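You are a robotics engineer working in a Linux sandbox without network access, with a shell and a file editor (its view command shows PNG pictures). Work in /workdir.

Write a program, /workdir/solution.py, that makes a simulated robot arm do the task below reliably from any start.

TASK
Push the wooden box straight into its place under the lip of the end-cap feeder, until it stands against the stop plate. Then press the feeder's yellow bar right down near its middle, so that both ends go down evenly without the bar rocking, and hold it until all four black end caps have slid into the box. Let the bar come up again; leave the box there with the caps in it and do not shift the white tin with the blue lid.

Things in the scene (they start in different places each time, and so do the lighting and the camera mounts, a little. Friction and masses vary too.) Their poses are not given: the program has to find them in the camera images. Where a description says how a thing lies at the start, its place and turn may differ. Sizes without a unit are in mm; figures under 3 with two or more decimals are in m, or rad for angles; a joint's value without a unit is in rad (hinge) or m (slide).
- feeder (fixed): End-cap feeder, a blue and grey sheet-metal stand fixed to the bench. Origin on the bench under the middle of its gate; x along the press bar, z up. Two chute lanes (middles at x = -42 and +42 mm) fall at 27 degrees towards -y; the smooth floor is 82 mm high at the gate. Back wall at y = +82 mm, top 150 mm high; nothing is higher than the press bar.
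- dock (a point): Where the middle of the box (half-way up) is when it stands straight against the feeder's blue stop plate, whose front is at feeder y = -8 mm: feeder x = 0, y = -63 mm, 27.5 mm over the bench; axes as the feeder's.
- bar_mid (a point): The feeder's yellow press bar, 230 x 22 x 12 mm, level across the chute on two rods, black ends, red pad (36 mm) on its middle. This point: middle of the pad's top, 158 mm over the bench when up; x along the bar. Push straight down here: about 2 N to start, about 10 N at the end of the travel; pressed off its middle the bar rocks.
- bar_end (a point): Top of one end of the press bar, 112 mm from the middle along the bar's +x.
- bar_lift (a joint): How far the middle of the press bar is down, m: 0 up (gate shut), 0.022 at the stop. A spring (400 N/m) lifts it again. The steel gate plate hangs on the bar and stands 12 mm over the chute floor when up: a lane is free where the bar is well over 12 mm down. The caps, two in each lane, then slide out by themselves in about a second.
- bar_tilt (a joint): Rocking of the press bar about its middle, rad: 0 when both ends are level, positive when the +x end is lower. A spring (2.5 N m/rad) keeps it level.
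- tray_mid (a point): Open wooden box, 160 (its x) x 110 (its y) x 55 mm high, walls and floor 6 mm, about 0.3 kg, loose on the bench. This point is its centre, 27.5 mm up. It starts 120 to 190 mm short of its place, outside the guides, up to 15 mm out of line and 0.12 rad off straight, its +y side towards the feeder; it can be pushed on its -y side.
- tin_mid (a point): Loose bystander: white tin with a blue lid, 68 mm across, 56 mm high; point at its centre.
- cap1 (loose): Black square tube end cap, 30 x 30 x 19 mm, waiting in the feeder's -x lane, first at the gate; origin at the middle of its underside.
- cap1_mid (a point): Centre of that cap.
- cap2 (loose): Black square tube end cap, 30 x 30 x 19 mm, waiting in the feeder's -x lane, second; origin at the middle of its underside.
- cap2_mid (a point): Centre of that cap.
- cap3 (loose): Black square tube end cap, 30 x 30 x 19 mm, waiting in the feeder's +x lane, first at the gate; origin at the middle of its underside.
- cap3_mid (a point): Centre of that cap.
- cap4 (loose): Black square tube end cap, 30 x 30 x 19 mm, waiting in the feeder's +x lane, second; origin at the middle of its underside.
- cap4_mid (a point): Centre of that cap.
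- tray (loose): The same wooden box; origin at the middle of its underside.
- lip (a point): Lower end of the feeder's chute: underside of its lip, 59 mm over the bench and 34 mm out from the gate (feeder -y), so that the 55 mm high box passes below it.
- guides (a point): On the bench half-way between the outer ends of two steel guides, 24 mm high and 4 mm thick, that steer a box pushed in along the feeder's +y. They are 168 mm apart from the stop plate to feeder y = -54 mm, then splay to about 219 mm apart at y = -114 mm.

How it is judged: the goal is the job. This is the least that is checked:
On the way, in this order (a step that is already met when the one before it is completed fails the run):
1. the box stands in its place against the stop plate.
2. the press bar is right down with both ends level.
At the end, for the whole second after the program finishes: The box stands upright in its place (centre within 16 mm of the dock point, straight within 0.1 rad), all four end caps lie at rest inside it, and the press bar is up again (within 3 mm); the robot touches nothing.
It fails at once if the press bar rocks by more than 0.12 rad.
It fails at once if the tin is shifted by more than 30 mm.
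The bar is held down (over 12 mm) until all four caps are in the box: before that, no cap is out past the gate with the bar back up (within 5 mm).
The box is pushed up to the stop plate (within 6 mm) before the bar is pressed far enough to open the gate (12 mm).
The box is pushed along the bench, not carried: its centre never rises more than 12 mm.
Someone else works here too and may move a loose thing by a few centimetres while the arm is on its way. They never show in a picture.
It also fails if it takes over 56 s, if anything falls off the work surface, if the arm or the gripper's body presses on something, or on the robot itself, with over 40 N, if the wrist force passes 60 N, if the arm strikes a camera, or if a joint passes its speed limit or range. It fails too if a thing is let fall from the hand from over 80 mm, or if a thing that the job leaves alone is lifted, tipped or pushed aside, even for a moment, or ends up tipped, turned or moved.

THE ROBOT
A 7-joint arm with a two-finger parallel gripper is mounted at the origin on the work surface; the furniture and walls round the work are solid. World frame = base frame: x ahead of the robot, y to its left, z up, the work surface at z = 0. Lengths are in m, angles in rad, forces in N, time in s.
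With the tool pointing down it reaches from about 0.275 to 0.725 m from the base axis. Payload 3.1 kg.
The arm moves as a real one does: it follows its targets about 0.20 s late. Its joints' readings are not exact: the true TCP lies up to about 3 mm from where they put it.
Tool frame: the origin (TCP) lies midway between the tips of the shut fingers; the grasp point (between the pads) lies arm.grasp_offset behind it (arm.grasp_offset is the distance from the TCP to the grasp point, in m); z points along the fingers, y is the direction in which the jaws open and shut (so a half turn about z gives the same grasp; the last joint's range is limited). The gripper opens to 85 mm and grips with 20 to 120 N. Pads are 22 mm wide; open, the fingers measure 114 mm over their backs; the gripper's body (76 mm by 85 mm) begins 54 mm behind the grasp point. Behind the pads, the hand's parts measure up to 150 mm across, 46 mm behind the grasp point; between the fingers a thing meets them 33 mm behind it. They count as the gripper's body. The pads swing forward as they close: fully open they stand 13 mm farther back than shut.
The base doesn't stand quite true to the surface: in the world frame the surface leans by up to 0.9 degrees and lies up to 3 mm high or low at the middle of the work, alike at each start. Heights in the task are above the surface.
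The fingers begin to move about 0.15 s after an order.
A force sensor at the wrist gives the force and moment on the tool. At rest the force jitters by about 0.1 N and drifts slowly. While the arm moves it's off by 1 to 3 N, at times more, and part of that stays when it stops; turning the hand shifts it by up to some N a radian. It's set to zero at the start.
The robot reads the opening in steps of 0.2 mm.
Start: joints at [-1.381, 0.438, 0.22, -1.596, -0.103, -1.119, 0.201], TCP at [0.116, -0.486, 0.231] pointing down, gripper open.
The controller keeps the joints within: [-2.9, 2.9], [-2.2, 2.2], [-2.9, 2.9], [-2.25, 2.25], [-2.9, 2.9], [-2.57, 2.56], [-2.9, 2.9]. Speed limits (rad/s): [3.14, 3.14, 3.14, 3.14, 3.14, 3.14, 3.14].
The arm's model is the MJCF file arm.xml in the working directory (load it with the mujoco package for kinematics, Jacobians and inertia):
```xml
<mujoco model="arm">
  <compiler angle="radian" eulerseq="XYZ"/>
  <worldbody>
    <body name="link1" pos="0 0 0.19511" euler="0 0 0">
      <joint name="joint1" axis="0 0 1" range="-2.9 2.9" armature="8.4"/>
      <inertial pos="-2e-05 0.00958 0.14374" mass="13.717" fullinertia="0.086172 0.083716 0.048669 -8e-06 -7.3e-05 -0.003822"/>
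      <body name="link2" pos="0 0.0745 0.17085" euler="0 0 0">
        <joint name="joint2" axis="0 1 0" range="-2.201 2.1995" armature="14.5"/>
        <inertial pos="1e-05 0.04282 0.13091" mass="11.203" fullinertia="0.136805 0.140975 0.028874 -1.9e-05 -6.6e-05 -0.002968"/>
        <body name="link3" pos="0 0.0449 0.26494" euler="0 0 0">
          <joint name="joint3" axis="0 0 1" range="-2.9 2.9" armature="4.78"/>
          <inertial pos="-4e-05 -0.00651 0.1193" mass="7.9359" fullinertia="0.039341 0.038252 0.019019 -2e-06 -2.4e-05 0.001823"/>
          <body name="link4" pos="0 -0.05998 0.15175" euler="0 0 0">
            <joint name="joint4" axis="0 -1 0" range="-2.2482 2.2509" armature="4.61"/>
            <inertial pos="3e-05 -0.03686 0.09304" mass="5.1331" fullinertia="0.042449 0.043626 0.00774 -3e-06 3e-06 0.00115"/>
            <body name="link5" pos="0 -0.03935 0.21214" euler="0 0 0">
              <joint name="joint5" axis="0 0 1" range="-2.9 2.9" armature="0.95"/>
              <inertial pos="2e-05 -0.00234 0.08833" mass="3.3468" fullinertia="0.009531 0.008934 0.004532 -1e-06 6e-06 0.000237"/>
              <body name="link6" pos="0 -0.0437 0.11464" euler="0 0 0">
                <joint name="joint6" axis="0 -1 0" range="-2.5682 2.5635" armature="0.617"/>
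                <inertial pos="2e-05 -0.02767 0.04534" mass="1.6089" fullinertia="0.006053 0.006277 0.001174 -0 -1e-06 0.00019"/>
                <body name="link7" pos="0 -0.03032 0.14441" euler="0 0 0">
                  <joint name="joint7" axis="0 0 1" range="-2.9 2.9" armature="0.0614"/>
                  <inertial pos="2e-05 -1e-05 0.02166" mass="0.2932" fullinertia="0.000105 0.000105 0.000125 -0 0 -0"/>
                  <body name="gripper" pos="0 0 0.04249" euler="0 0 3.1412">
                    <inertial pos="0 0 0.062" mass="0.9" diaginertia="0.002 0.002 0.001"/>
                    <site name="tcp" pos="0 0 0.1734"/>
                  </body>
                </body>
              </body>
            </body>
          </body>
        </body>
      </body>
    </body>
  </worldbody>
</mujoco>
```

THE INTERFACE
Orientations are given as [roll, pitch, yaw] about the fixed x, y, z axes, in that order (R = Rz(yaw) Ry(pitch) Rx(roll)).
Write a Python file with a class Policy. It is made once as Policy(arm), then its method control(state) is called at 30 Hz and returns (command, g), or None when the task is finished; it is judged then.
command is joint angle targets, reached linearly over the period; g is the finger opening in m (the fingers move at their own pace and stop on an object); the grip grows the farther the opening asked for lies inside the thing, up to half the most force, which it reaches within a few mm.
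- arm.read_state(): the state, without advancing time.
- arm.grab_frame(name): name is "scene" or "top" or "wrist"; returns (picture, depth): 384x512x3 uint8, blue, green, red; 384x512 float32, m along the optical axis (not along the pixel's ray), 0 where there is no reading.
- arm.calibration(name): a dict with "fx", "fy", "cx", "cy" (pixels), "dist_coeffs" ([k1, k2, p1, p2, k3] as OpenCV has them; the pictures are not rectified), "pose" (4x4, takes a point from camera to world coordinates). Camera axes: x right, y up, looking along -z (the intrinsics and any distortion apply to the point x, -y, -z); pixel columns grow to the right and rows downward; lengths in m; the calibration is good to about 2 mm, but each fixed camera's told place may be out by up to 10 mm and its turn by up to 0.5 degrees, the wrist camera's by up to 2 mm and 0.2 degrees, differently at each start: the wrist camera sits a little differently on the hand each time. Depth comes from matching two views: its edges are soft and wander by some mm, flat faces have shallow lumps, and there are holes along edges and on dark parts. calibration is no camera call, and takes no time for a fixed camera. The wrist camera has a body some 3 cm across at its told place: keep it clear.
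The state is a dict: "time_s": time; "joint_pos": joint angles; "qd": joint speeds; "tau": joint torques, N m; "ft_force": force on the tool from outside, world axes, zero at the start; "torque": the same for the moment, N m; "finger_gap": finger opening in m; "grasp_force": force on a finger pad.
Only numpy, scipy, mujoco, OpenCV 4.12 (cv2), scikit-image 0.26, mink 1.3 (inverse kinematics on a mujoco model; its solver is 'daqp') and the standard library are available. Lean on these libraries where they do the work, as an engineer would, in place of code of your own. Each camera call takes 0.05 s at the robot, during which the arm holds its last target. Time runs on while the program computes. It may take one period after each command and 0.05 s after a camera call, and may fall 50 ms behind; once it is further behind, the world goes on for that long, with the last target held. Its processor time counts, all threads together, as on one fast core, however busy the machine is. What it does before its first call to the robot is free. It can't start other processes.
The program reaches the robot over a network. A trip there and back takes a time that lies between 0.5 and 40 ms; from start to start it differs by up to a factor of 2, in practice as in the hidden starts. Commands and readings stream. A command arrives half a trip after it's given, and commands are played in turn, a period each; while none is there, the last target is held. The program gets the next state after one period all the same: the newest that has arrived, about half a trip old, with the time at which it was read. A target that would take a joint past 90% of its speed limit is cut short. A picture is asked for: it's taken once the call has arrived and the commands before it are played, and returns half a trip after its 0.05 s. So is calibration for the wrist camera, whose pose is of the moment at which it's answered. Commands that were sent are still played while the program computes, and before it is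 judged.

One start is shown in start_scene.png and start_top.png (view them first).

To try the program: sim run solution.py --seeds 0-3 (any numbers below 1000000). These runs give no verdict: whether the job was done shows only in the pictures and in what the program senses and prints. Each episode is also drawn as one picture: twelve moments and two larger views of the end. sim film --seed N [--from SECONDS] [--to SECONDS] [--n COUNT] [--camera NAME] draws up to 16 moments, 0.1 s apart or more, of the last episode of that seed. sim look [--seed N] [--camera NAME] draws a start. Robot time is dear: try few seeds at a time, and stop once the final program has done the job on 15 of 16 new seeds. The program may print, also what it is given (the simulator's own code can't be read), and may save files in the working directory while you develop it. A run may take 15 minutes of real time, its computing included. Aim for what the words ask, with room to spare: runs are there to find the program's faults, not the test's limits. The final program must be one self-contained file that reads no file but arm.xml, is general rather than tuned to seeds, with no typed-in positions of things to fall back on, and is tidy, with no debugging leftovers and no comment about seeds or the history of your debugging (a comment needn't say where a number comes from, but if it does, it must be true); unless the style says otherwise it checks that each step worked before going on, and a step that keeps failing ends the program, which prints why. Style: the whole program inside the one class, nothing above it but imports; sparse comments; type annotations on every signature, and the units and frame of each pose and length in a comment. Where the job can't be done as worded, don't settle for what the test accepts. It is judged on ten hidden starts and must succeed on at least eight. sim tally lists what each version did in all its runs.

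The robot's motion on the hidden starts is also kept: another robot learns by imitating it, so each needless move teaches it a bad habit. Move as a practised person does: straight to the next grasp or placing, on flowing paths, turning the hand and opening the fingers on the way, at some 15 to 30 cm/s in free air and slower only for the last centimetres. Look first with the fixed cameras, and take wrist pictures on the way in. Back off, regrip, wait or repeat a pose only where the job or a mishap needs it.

View /workdir/start_scene.png

View /workdir/start_top.png

```bash
cd /workdir; ls -la; sim --help; cat arm.xml | head -5; nproc; python -V
```

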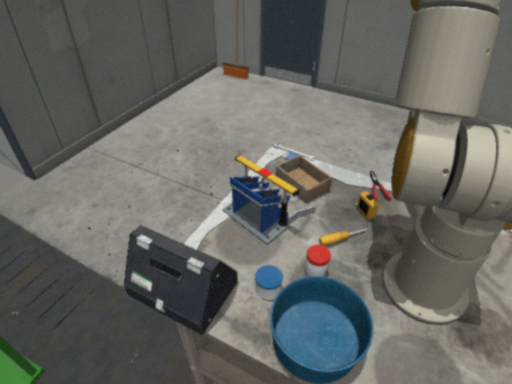

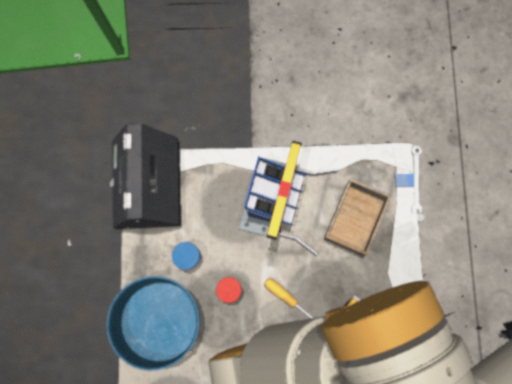

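```text
total 568
drwxr-xr-x  3 agent agent   4096 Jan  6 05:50 .
drwxr-xr-x 23 root  root    4096 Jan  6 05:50 ..
-rw-r--r--  1 agent agent   2438 Jan  1  1970 arm.xml
drwxr-xr-x  2 agent agent   4096 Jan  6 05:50 pics
-rw-r--r--  1 agent agent 296987 Jan  1  1970 start_scene.png
-rw-r--r--  1 agent agent 263766 Jan  1  1970 start_top.png
usage: sim [-h] {run,look,film,tally} ...

positional arguments:
  {run,look,film,tally}

options:
  -h, --help            show this help message and exit
<mujoco model="arm">
  <compiler angle="radian" eulerseq="XYZ"/>
  <worldbody>
    <body name="link1" pos="0 0 0.19511" euler="0 0 0">
      <joint name="joint1" axis="0 0 1" range="-2.9 2.9" armature="8.4"/>
4
Python 3.13.15
```

```bash
cd /workdir; for c in run look film tally; do sim $c --help; done; ls pics; for s in 1 2 3 4 5 6; do sim look --seed $s; done; ls pics
```

```text
usage: sim run [-h] [--seeds SEEDS] [--film] program

positional arguments:
  program

options:
  -h, --help     show this help message and exit
  --seeds SEEDS
  --film
usage: sim look [-h] [--seed SEED] [--camera CAMERA]

options:
  -h, --help       show this help message and exit
  --seed SEED
  --camera CAMERA
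usage: sim film [-h] [--seed SEED] [--from START] [--to STOP] [--n N]
                [--camera CAMERA]

options:
  -h, --help       show this help message and exit
  --seed SEED
  --from START
  --to STOP
  --n N
  --camera CAMERA
usage: sim tally [-h] [program]

positional arguments:
  program

options:
  -h, --help  show this help message and exit
picture: /workdir/pics/look_1.png
picture: /workdir/pics/look_2.png
picture: /workdir/pics/look_3.png
picture: /workdir/pics/look_4.png
picture: /workdir/pics/look_5.png
picture: /workdir/pics/look_6.png
look_1.png
look_2.png
look_3.png
look_4.png
look_5.png
look_6.png
```

```bash
cd /workdir; python -c "
import cv2,numpy as np
ims=[cv2.imread(f'pics/look_{i}.png') for i in range(1,7)]
print(ims[0].shape)
cv2.imwrite('pics/m.png',np.vstack([np.hstack(ims[i:i+2]) for i in (0,2,4)]))"
```

View /workdir/pics/m.png

```text
(384, 512, 3)
```

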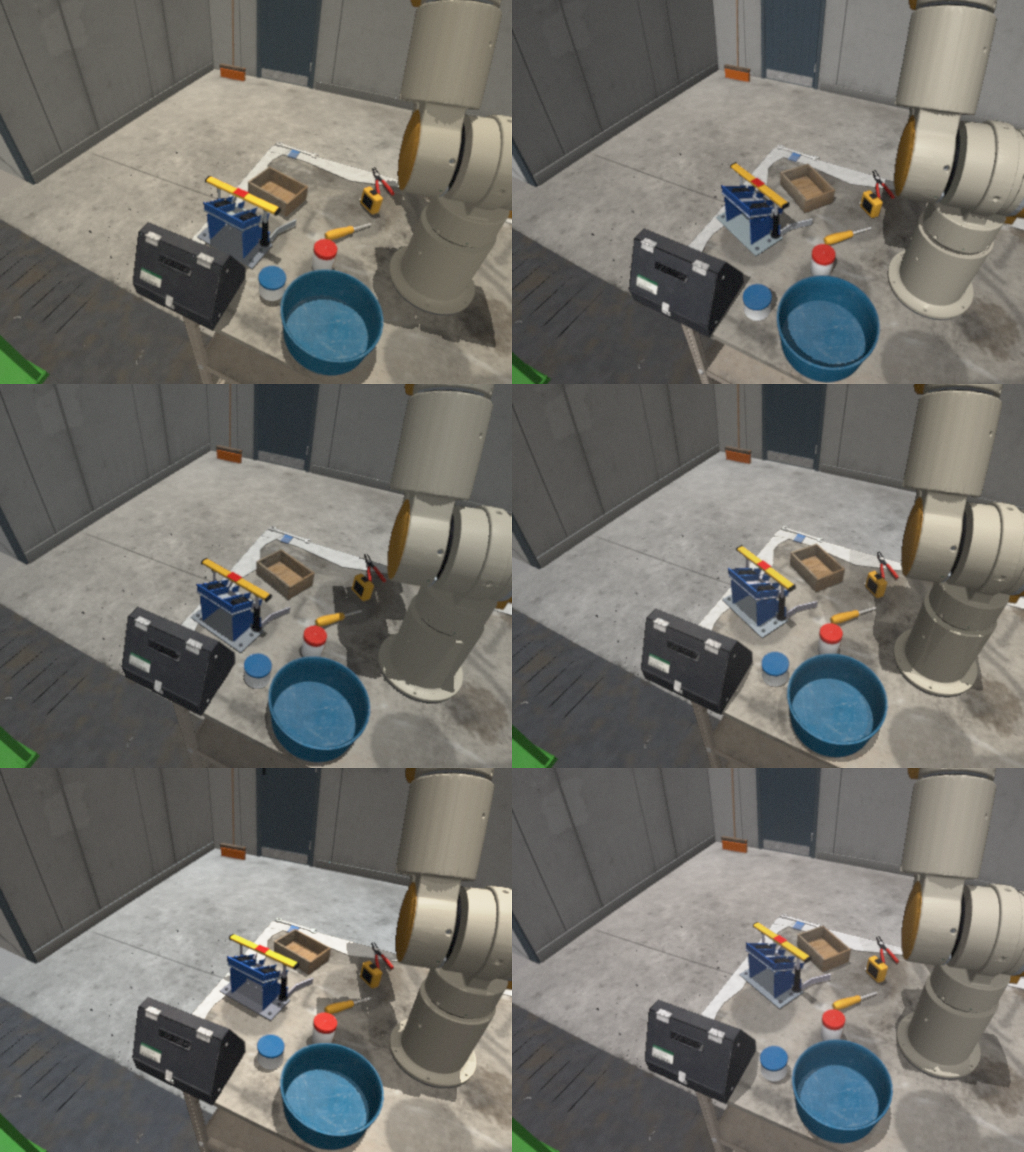

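```bash
cd /workdir; mkdir -p data; cat > probe.py <<'E'
import numpy as np, pickle, os, time
class Policy:
    def __init__(s, arm):
        s.arm=arm
    def control(s, st):
        a=s.arm; d={'st':st,'go':a.grasp_offset}
        for n in ('scene','top','wrist'):
            d[n]=a.grab_frame(n)+(a.calibration(n),)
        k=len([f for f in os.listdir('data') if f.startswith('p')])
        pickle.dump(d,open(f'data/p{k}_{os.getpid()}.pkl','wb'))
        np.set_printoptions(precision=4,suppress=True)
        print(st,a.grasp_offset)
        for n in ('scene','top','wrist'): print(n,d[n][2])
        return None
E
time sim run probe.py --seeds 0-3; ls data pics
```

```text
seed 0: ran (1.48 s)
  peaks (forces smoothed over 0.04 s; joint_speed as a share of its limit): {'wrist_N': 0.22, 'joint_speed': 0.0}
  printed:
    {'time_s': 0.0, 'joint_pos': array([-1.3806,  0.438 ,  0.2207, -1.6016, -0.1017, -1.1194,  0.2013]), 'qd': array([-0.0054, -0.0015, -0.0044,  0.0007, -0.0004,  0.0009,  0.0004]), 'tau': array([ -0.6982, -88.2859,  -3.686 ,  20.7841,  -1.8488,  -0.0562,
             0.0368]), 'ft_force': array([0., 0., 0.]), 'torque': array([-0.0019, -0.0012, -0.0029]), 'grasp_force': 0.0, 'finger_gap': 0.08543999999999999} 0.0187
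    scene {'fx': 344.1931350294574, 'fy': 344.1931350294574, 'cx': 256.19805398235474, 'cy': 192.25742029866723, 'dist_coeffs': array([-0.0719,  0.    ,  0.    ,  0.    ,  0.    ]), 'pose': array([[-0.9131,  0.2446, -0.3261,  0.1439],
           [-0.4068, -0.5978,  0.6908,  0.6533],
           [-0.0259,  0.7634,  0.6454,  0.7373],
           [ 0.    ,  0.    ,  0.    ,  1.    ]])}
    top {'fx': 555.4530913593035, 'fy': 555.4530913593035, 'cx': 258.48129913495166, 'cy': 198.1216255566137, 'dist_coeffs': array([0.0323, 0.    , 0.    , 0.    , 0.    ]), 'pose': array([[-0.0003,  0.9829, -0.1839,  0.2543],
           [-0.9999,  0.0016,  0.0104,  0.0306],
           [ 0.0105,  0.1839,  0.9829,  1.4105],
           [ 0.    ,  0.    ,  0.    ,  1.    ]])}
    wrist {'fx': 293.544324682766, 'fy': 293.544324682766, 'cx': 251.84591070145353, 'cy': 191.05882848379215, 'dist_coeffs': array([-0.0779,  0.    ,  0.    ,  0.    ,  0.    ]), 'pose': array([[-0.9726,  0.2231,  0.0658,  0.1264],
           [-0.2326, -0.9335, -0.2729, -0.5527],
           [ 0.0005, -0.2807,  0.9598,  0.3728],
           [ 0.    ,  0.    ,  0.    ,  1.    ]])}
seed 1: ran (1.47 s)
  peaks (forces smoothed over 0.04 s; joint_speed as a share of its limit): {'wrist_N': 0.22, 'joint_speed': 0.0}
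  printed:
    {'time_s': 0.0, 'joint_pos': array([-1.3806,  0.438 ,  0.2207, -1.6016, -0.1017, -1.1193,  0.2013]), 'qd': array([-0.0051, -0.0009, -0.0012,  0.0022, -0.0002, -0.0004,  0.0009]), 'tau': array([ -0.6928, -88.2459,  -3.6667,  20.8317,  -1.8132,  -0.0409,
             0.0362]), 'ft_force': array([0., 0., 0.]), 'torque': array([ 0.0028, -0.0065,  0.0019]), 'grasp_force': 0.0, 'finger_gap': 0.08543999999999999} 0.0187
    scene {'fx': 344.1931350294574, 'fy': 344.1931350294574, 'cx': 256.19805398235474, 'cy': 192.25742029866723, 'dist_coeffs': array([-0.0719,  0.    ,  0.    ,  0.    ,  0.    ]), 'pose': array([[-0.8886,  0.2888, -0.3563,  0.1618],
           [-0.4584, -0.5802,  0.6732,  0.6728],
           [-0.0123,  0.7616,  0.648 ,  0.7362],
           [ 0.    ,  0.    ,  0.    ,  1.    ]])}
    top {'fx': 555.4530913593035, 'fy': 555.4530913593035, 'cx': 258.48129913495166, 'cy': 198.1216255566137, 'dist_coeffs': array([0.0323, 0.    , 0.    , 0.    , 0.    ]), 'pose': array([[-0.019 ,  0.9869, -0.1601,  0.2492],
           [-0.9998, -0.0173,  0.0125,  0.0213],
           [ 0.0095,  0.1603,  0.987 ,  1.4029],
           [ 0.    ,  0.    ,  0.    ,  1.    ]])}
    wrist {'fx': 293.544324682766, 'fy': 293.544324682766, 'cx': 251.84591070145353, 'cy': 191.05882848379215, 'dist_coeffs': array([-0.0779,  0.    ,  0.    ,  0.    ,  0.    ]), 'pose': array([[-0.9726,  0.2231,  0.0658,  0.1265],
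           [-0.2326, -0.9335, -0.2729, -0.5527],
           [ 0.0005, -0.2807,  0.9598,  0.3728],
           [ 0.    ,  0.    ,  0.    ,  1.    ]])}
seed 2: ran (1.47 s)
  peaks (forces smoothed over 0.04 s; joint_speed as a share of its limit): {'wrist_N': 0.22, 'joint_speed': 0.0}
  printed:
    {'time_s': 0.0, 'joint_pos': array([-1.3806,  0.438 ,  0.2207, -1.6016, -0.1017, -1.1193,  0.2013]), 'qd': array([-0.0026, -0.0002, -0.002 , -0.0005, -0.0004, -0.0013,  0.0004]), 'tau': array([ -0.6989, -88.2826,  -3.7265,  20.7837,  -1.8378,  -0.0535,
            -0.0064]), 'ft_force': array([0., 0., 0.]), 'torque': array([ 0.0007,  0.0037, -0.002 ]), 'grasp_force': 0.0, 'finger_gap': 0.08543999999999999} 0.0187
    scene {'fx': 344.1931350294574, 'fy': 344.1931350294574, 'cx': 256.19805398235474, 'cy': 192.25742029866723, 'dist_coeffs': array([-0.0719,  0.    ,  0.    ,  0.    ,  0.    ]), 'pose': array([[-0.895 ,  0.2857, -0.3426,  0.1379],
           [-0.4461, -0.5849,  0.6774,  0.6562],
           [-0.0068,  0.7591,  0.6509,  0.7419],
           [ 0.    ,  0.    ,  0.    ,  1.    ]])}
    top {'fx': 555.4530913593035, 'fy': 555.4530913593035, 'cx': 258.48129913495166, 'cy': 198.1216255566137, 'dist_coeffs': array([0.0323, 0.    , 0.    , 0.    , 0.    ]), 'pose': array([[-0.0296,  0.9829, -0.1815,  0.2386],
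           [-0.9996, -0.0293,  0.0048,  0.0122],
           [-0.0006,  0.1816,  0.9834,  1.4361],
           [ 0.    ,  0.    ,  0.    ,  1.    ]])}
    wrist {'fx': 293.544324682766, 'fy': 293.544324682766, 'cx': 251.84591070145353, 'cy': 191.05882848379215, 'dist_coeffs': array([-0.0779,  0.    ,  0.    ,  0.    ,  0.    ]), 'pose': array([[-0.9726,  0.2231,  0.0658,  0.1265],
           [-0.2326, -0.9335, -0.2729, -0.5527],
           [ 0.0005, -0.2807,  0.9598,  0.3728],
           [ 0.    ,  0.    ,  0.    ,  1.    ]])}
seed 3: ran (1.47 s)
  peaks (forces smoothed over 0.04 s; joint_speed as a share of its limit): {'wrist_N': 0.22, 'joint_speed': 0.0}
  printed:
    {'time_s': 0.0, 'joint_pos': array([-1.3806,  0.438 ,  0.2207, -1.6016, -0.1017, -1.1193,  0.2013]), 'qd': array([-0.0035,  0.0001, -0.0034, -0.0001, -0.0013, -0.0027,  0.0002]), 'tau': array([ -0.6584, -88.2655,  -3.7056,  20.7472,  -1.8389,  -0.0303,
             0.0445]), 'ft_force': array([0., 0., 0.]), 'torque': array([-0.0019, -0.0026, -0.004 ]), 'grasp_force': 0.0, 'finger_gap': 0.08543999999999999} 0.0187
    scene {'fx': 344.1931350294574, 'fy': 344.1931350294574, 'cx': 256.19805398235474, 'cy': 192.25742029866723, 'dist_coeffs': array([-0.0719,  0.    ,  0.    ,  0.    ,  0.    ]), 'pose': array([[-0.8879,  0.3039, -0.3453,  0.1487],
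           [-0.4599, -0.5707,  0.6804,  0.6689],
           [ 0.0097,  0.7629,  0.6465,  0.7464],
           [ 0.    ,  0.    ,  0.    ,  1.    ]])}
    top {'fx': 555.4530913593035, 'fy': 555.4530913593035, 'cx': 258.48129913495166, 'cy': 198.1216255566137, 'dist_coeffs': array([0.0323, 0.    , 0.    , 0.    , 0.    ]), 'pose': array([[-0.0122,  0.9859, -0.1671,  0.2535],
           [-0.9999, -0.0111,  0.0079,  0.0119],
           [ 0.006 ,  0.1672,  0.9859,  1.4304],
           [ 0.    ,  0.    ,  0.    ,  1.    ]])}
    wrist {'fx': 293.544324682766, 'fy': 293.544324682766, 'cx': 251.84591070145353, 'cy': 191.05882848379215, 'dist_coeffs': array([-0.0779,  0.    ,  0.    ,  0.    ,  0.    ]), 'pose': array([[-0.9726,  0.2231,  0.0658,  0.1265],
           [-0.2326, -0.9335, -0.2729, -0.5527],
           [ 0.0005, -0.2807,  0.9598,  0.3728],
           [ 0.    ,  0.    ,  0.    ,  1.    ]])}
4 run
data:
p0_992.pkl
p1_995.pkl
p2_997.pkl
p3_991.pkl

pics:
look_1.png
look_2.png
look_3.png
look_4.png
look_5.png
look_6.png
m.png

real	0m8.611s
user	0m0.047s
sys	0m0.004s
```

```bash
cd /workdir; cat > util.py <<'E'
import numpy as np, cv2, pickle, glob, mujoco
np.set_printoptions(precision=4,suppress=True,linewidth=160)
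def cloud(depth,c):
    K=np.array([[c['fx'],0,c['cx']],[0,c['fy'],c['cy']],[0,0,1]])
    u,v=np.meshgrid(np.arange(512),np.arange(384))
    n=cv2.undistortPoints(np.stack([u,v],-1).reshape(-1,1,2).astype(np.float32),K,np.array(c['dist_coeffs'])).reshape(384,512,2)
    P=np.stack([n[...,0]*depth,-n[...,1]*depth,-depth],-1)
    return P@c['pose'][:3,:3].T+c['pose'][:3,3]
def hmap(P,d,lo=-.02,hi=.2):
    h=cv2.applyColorMap(np.clip((P[...,2]-lo)/(hi-lo)*255,0,255).astype(np.uint8),cv2.COLORMAP_TURBO); h[d==0]=0; return h
E
python -c "
from util import *
d=pickle.load(open(sorted(glob.glob('data/p*'))[0],'rb'))
rows=[]
for n,(a,b) in (('top',(120,200)),('scene',(130,190))):
    im,dp,c=d[n];P=cloud(dp,c)
    rows.append(np.hstack([cv2.resize(x[a:a+190,b:b+220],None,fx=4,fy=4,interpolation=cv2.INTER_NEAREST) for x in (im,hmap(P,dp))]))
cv2.imwrite('pics/m.png',np.vstack(rows))
cv2.imwrite('pics/w.png',d['wrist'][0])
m=mujoco.MjModel.from_xml_path('arm.xml');D=mujoco.MjData(m);D.qpos[:]=d['st']['joint_pos'];mujoco.mj_forward(m,D)
T=np.eye(4);T[:3,:3]=D.site_xmat[0].reshape(3,3);T[:3,3]=D.site_xpos[0];print(T);print(np.linalg.inv(T)@d['wrist'][2]['pose']);print(D.xpos)
"
```

View /workdir/pics/m.png

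View /workdir/pics/w.png

```text
[[ 0.2326 -0.9726 -0.0009  0.1158]
 [-0.9725 -0.2326  0.006  -0.4834]
 [-0.0061 -0.0005 -1.      0.2294]
 [ 0.      0.      0.      1.    ]]
[[-0.      0.9615  0.2748  0.0691]
 [ 1.      0.0003 -0.001   0.0057]
 [-0.0011  0.2748 -0.9615 -0.1439]
 [ 0.      0.      0.      1.    ]]
[[ 0.      0.      0.    ]
 [ 0.      0.      0.1951]
 [ 0.0732  0.0141  0.366 ]
 [ 0.1385 -0.0878  0.6059]
 [ 0.0954 -0.1737  0.7378]
 [ 0.1397 -0.3611  0.6404]
 [ 0.1436 -0.4728  0.5897]
 [ 0.1159 -0.4847  0.4453]
 [ 0.1159 -0.4844  0.4028]]
```

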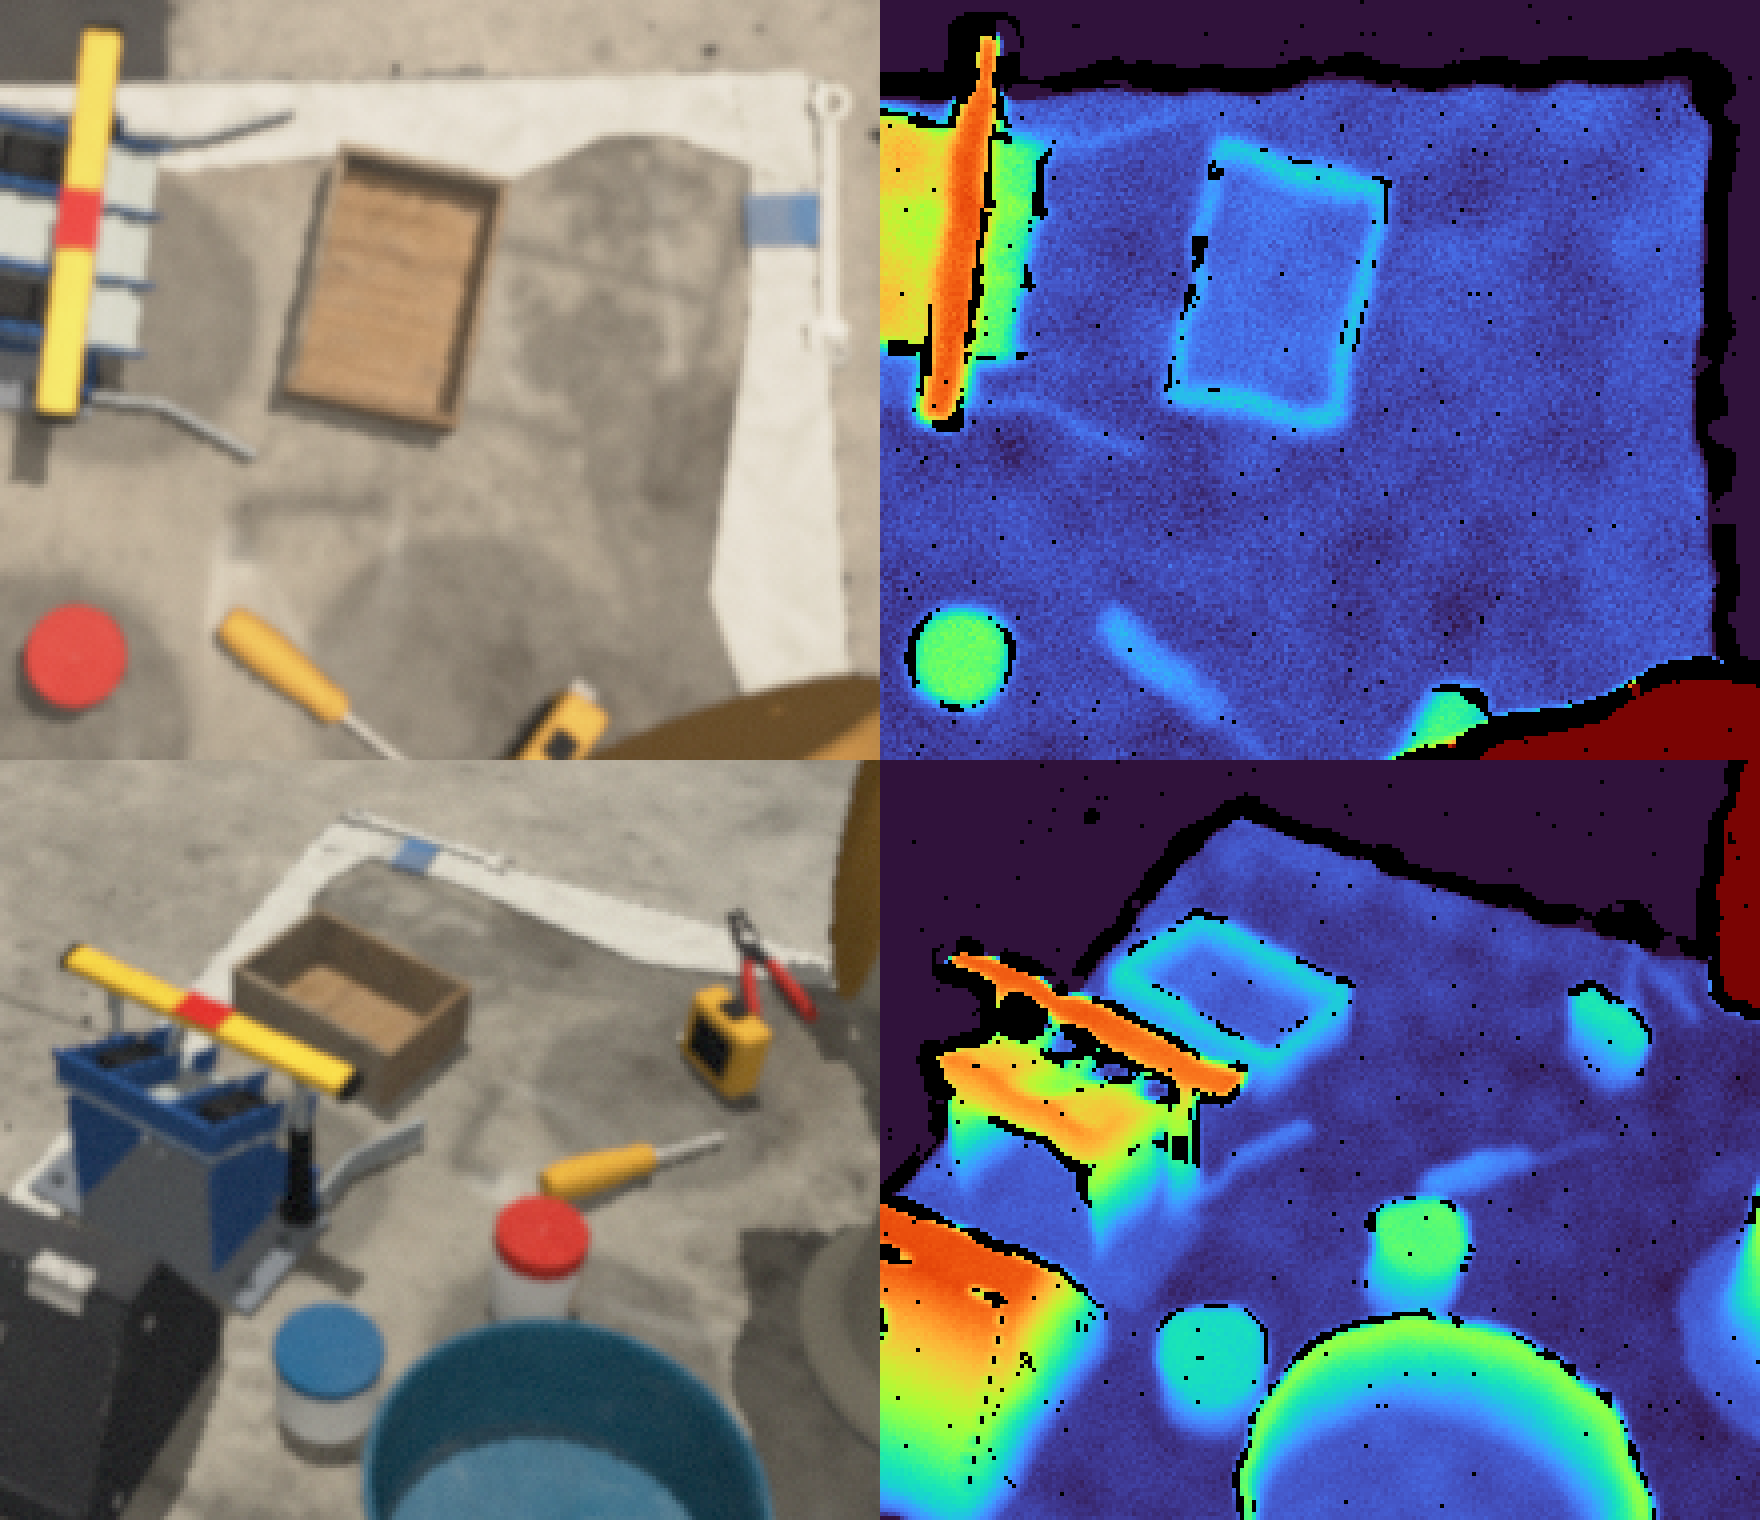

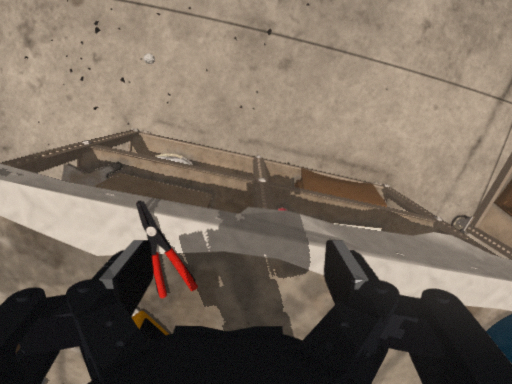

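```bash
cd /workdir; cat > t1.py <<'E'
from util import *
for f in sorted(glob.glob('data/p*')):
  d=pickle.load(open(f,'rb'))
  for n in ('top','scene'):
    im,dp,c=d[n];P=cloud(dp,c);R=cloud(np.ones_like(dp),c)-c['pose'][:3,3];o=c['pose'][:3,3]
    hsv=cv2.cvtColor(im,cv2.COLOR_BGR2HSV);H,S,V=[hsv[...,i].astype(int) for i in range(3)]
    red=((H<8)|(H>170))&(S>120)&(V>70)
    hi=(dp>0)&(abs(P[...,2]-.155)<.03)
    m=red&hi
    on=lambda m,z:o+R[m]*((z-o[2])/R[m][:,2:3])
    yel=(H>18)&(H<35)&(S>110)&(V>90)
    pad=np.median(on(m,.158),0)
    Y=on(yel,.156);Y=Y[np.linalg.norm(Y-pad,axis=1)<.125]
    u=np.linalg.svd(Y-Y.mean(0),full_matrices=False)[2][0];u*=np.sign(u[0])
    b=(dp>0)&(abs(P[...,2])<.02)&(P[...,0]>.25)&(P[...,0]<.6)&(abs(P[...,1])<.35)
    A=np.c_[P[b][:,:2]-[.5,0],np.ones(b.sum())];w=np.linalg.lstsq(A,P[b][:,2],rcond=None)[0]
    for _ in range(3):
        k=abs(A@w-P[b][:,2])<.005;w=np.linalg.lstsq(A[k],P[b][k,2],rcond=None)[0]
    print(n,m.sum(),pad,P[m].mean(0),np.arctan2(u[1],u[0]).round(4),'plane',w,np.median(hsv[m],0),np.median(hsv[yel&hi],0))
    rim=(dp>0)&(P[...,2]>.02)&(P[...,2]<.07)&(np.linalg.norm(P[...,:2]-[.5,-.23],axis=-1)<.15)
    print('   ',np.percentile(hsv[rim],[5,50,95],axis=0).ravel())
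E
python t1.py
```

```text
top 111 [0.5085 0.0925 0.158 ] [0.5095 0.093  0.152 ] -0.1319 plane [ 0.0132  0.0014 -0.0012] [  1. 177. 237.] [ 26. 146. 245.]
    [ 14.    60.95  85.95  16.    82.   120.    17.    97.05 177.  ]
scene 61 [0.5159 0.0911 0.158 ] [0.5203 0.0852 0.1517] -0.1332 plane [ 0.0365 -0.002  -0.0027] [  1. 202. 227.] [ 24. 180. 244.]
    [ 15.  64.  80.  17.  85.  90.  19. 102. 145.]
top 131 [0.5128 0.0677 0.158 ] [0.5137 0.0667 0.1555] -0.2013 plane [ 0.0128 -0.0165  0.0054] [  1. 166. 236.] [ 24. 149. 243.]
    [ 14.  32. 105.  15.  76. 174.  17.  96. 199.]
scene 58 [0.5134 0.0797 0.158 ] [0.5167 0.0754 0.1537] -0.2228 plane [ 0.0298 -0.0128  0.0001] [  1. 204. 202.] [ 21. 185. 218.]
    [ 14.   38.8  68.   17.   62.   81.   21.   90.  139. ]
top 126 [0.5105 0.0058 0.158 ] [0.51   0.0051 0.1575] -0.4038 plane [ 0.0136 -0.0083  0.001 ] [  1. 175. 231.] [ 24. 152. 243.]
    [ 15.   38.6 105.   16.   65.  153.   18.   93.  188. ]
scene 44 [0.492  0.0251 0.158 ] [0.5018 0.0068 0.1415] -0.4146 plane [ 0.0139 -0.0029 -0.0136] [  1. 204. 181.] [ 21. 188. 213.]
    [ 14.   52.   92.   17.   62.5 107.   18.   90.  133. ]
top 130 [ 0.4682 -0.064   0.158 ] [ 0.4699 -0.0646  0.1541] -0.4383 plane [ 0.0056 -0.0102 -0.0024] [  1. 172. 235.] [ 26. 140. 246.]
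    [ 13.    7.  107.   16.   57.  151.   25.5  84.1 226. ]
scene 43 [ 0.4569 -0.064   0.158 ] [ 0.4557 -0.0618  0.16  ] -0.442 plane [ 0.0088 -0.003   0.0021] [  2. 182. 204.] [ 22. 171. 232.]
    [ 14.   25.3  91.   17.   52.  102.   23.   72.  146. ]
```

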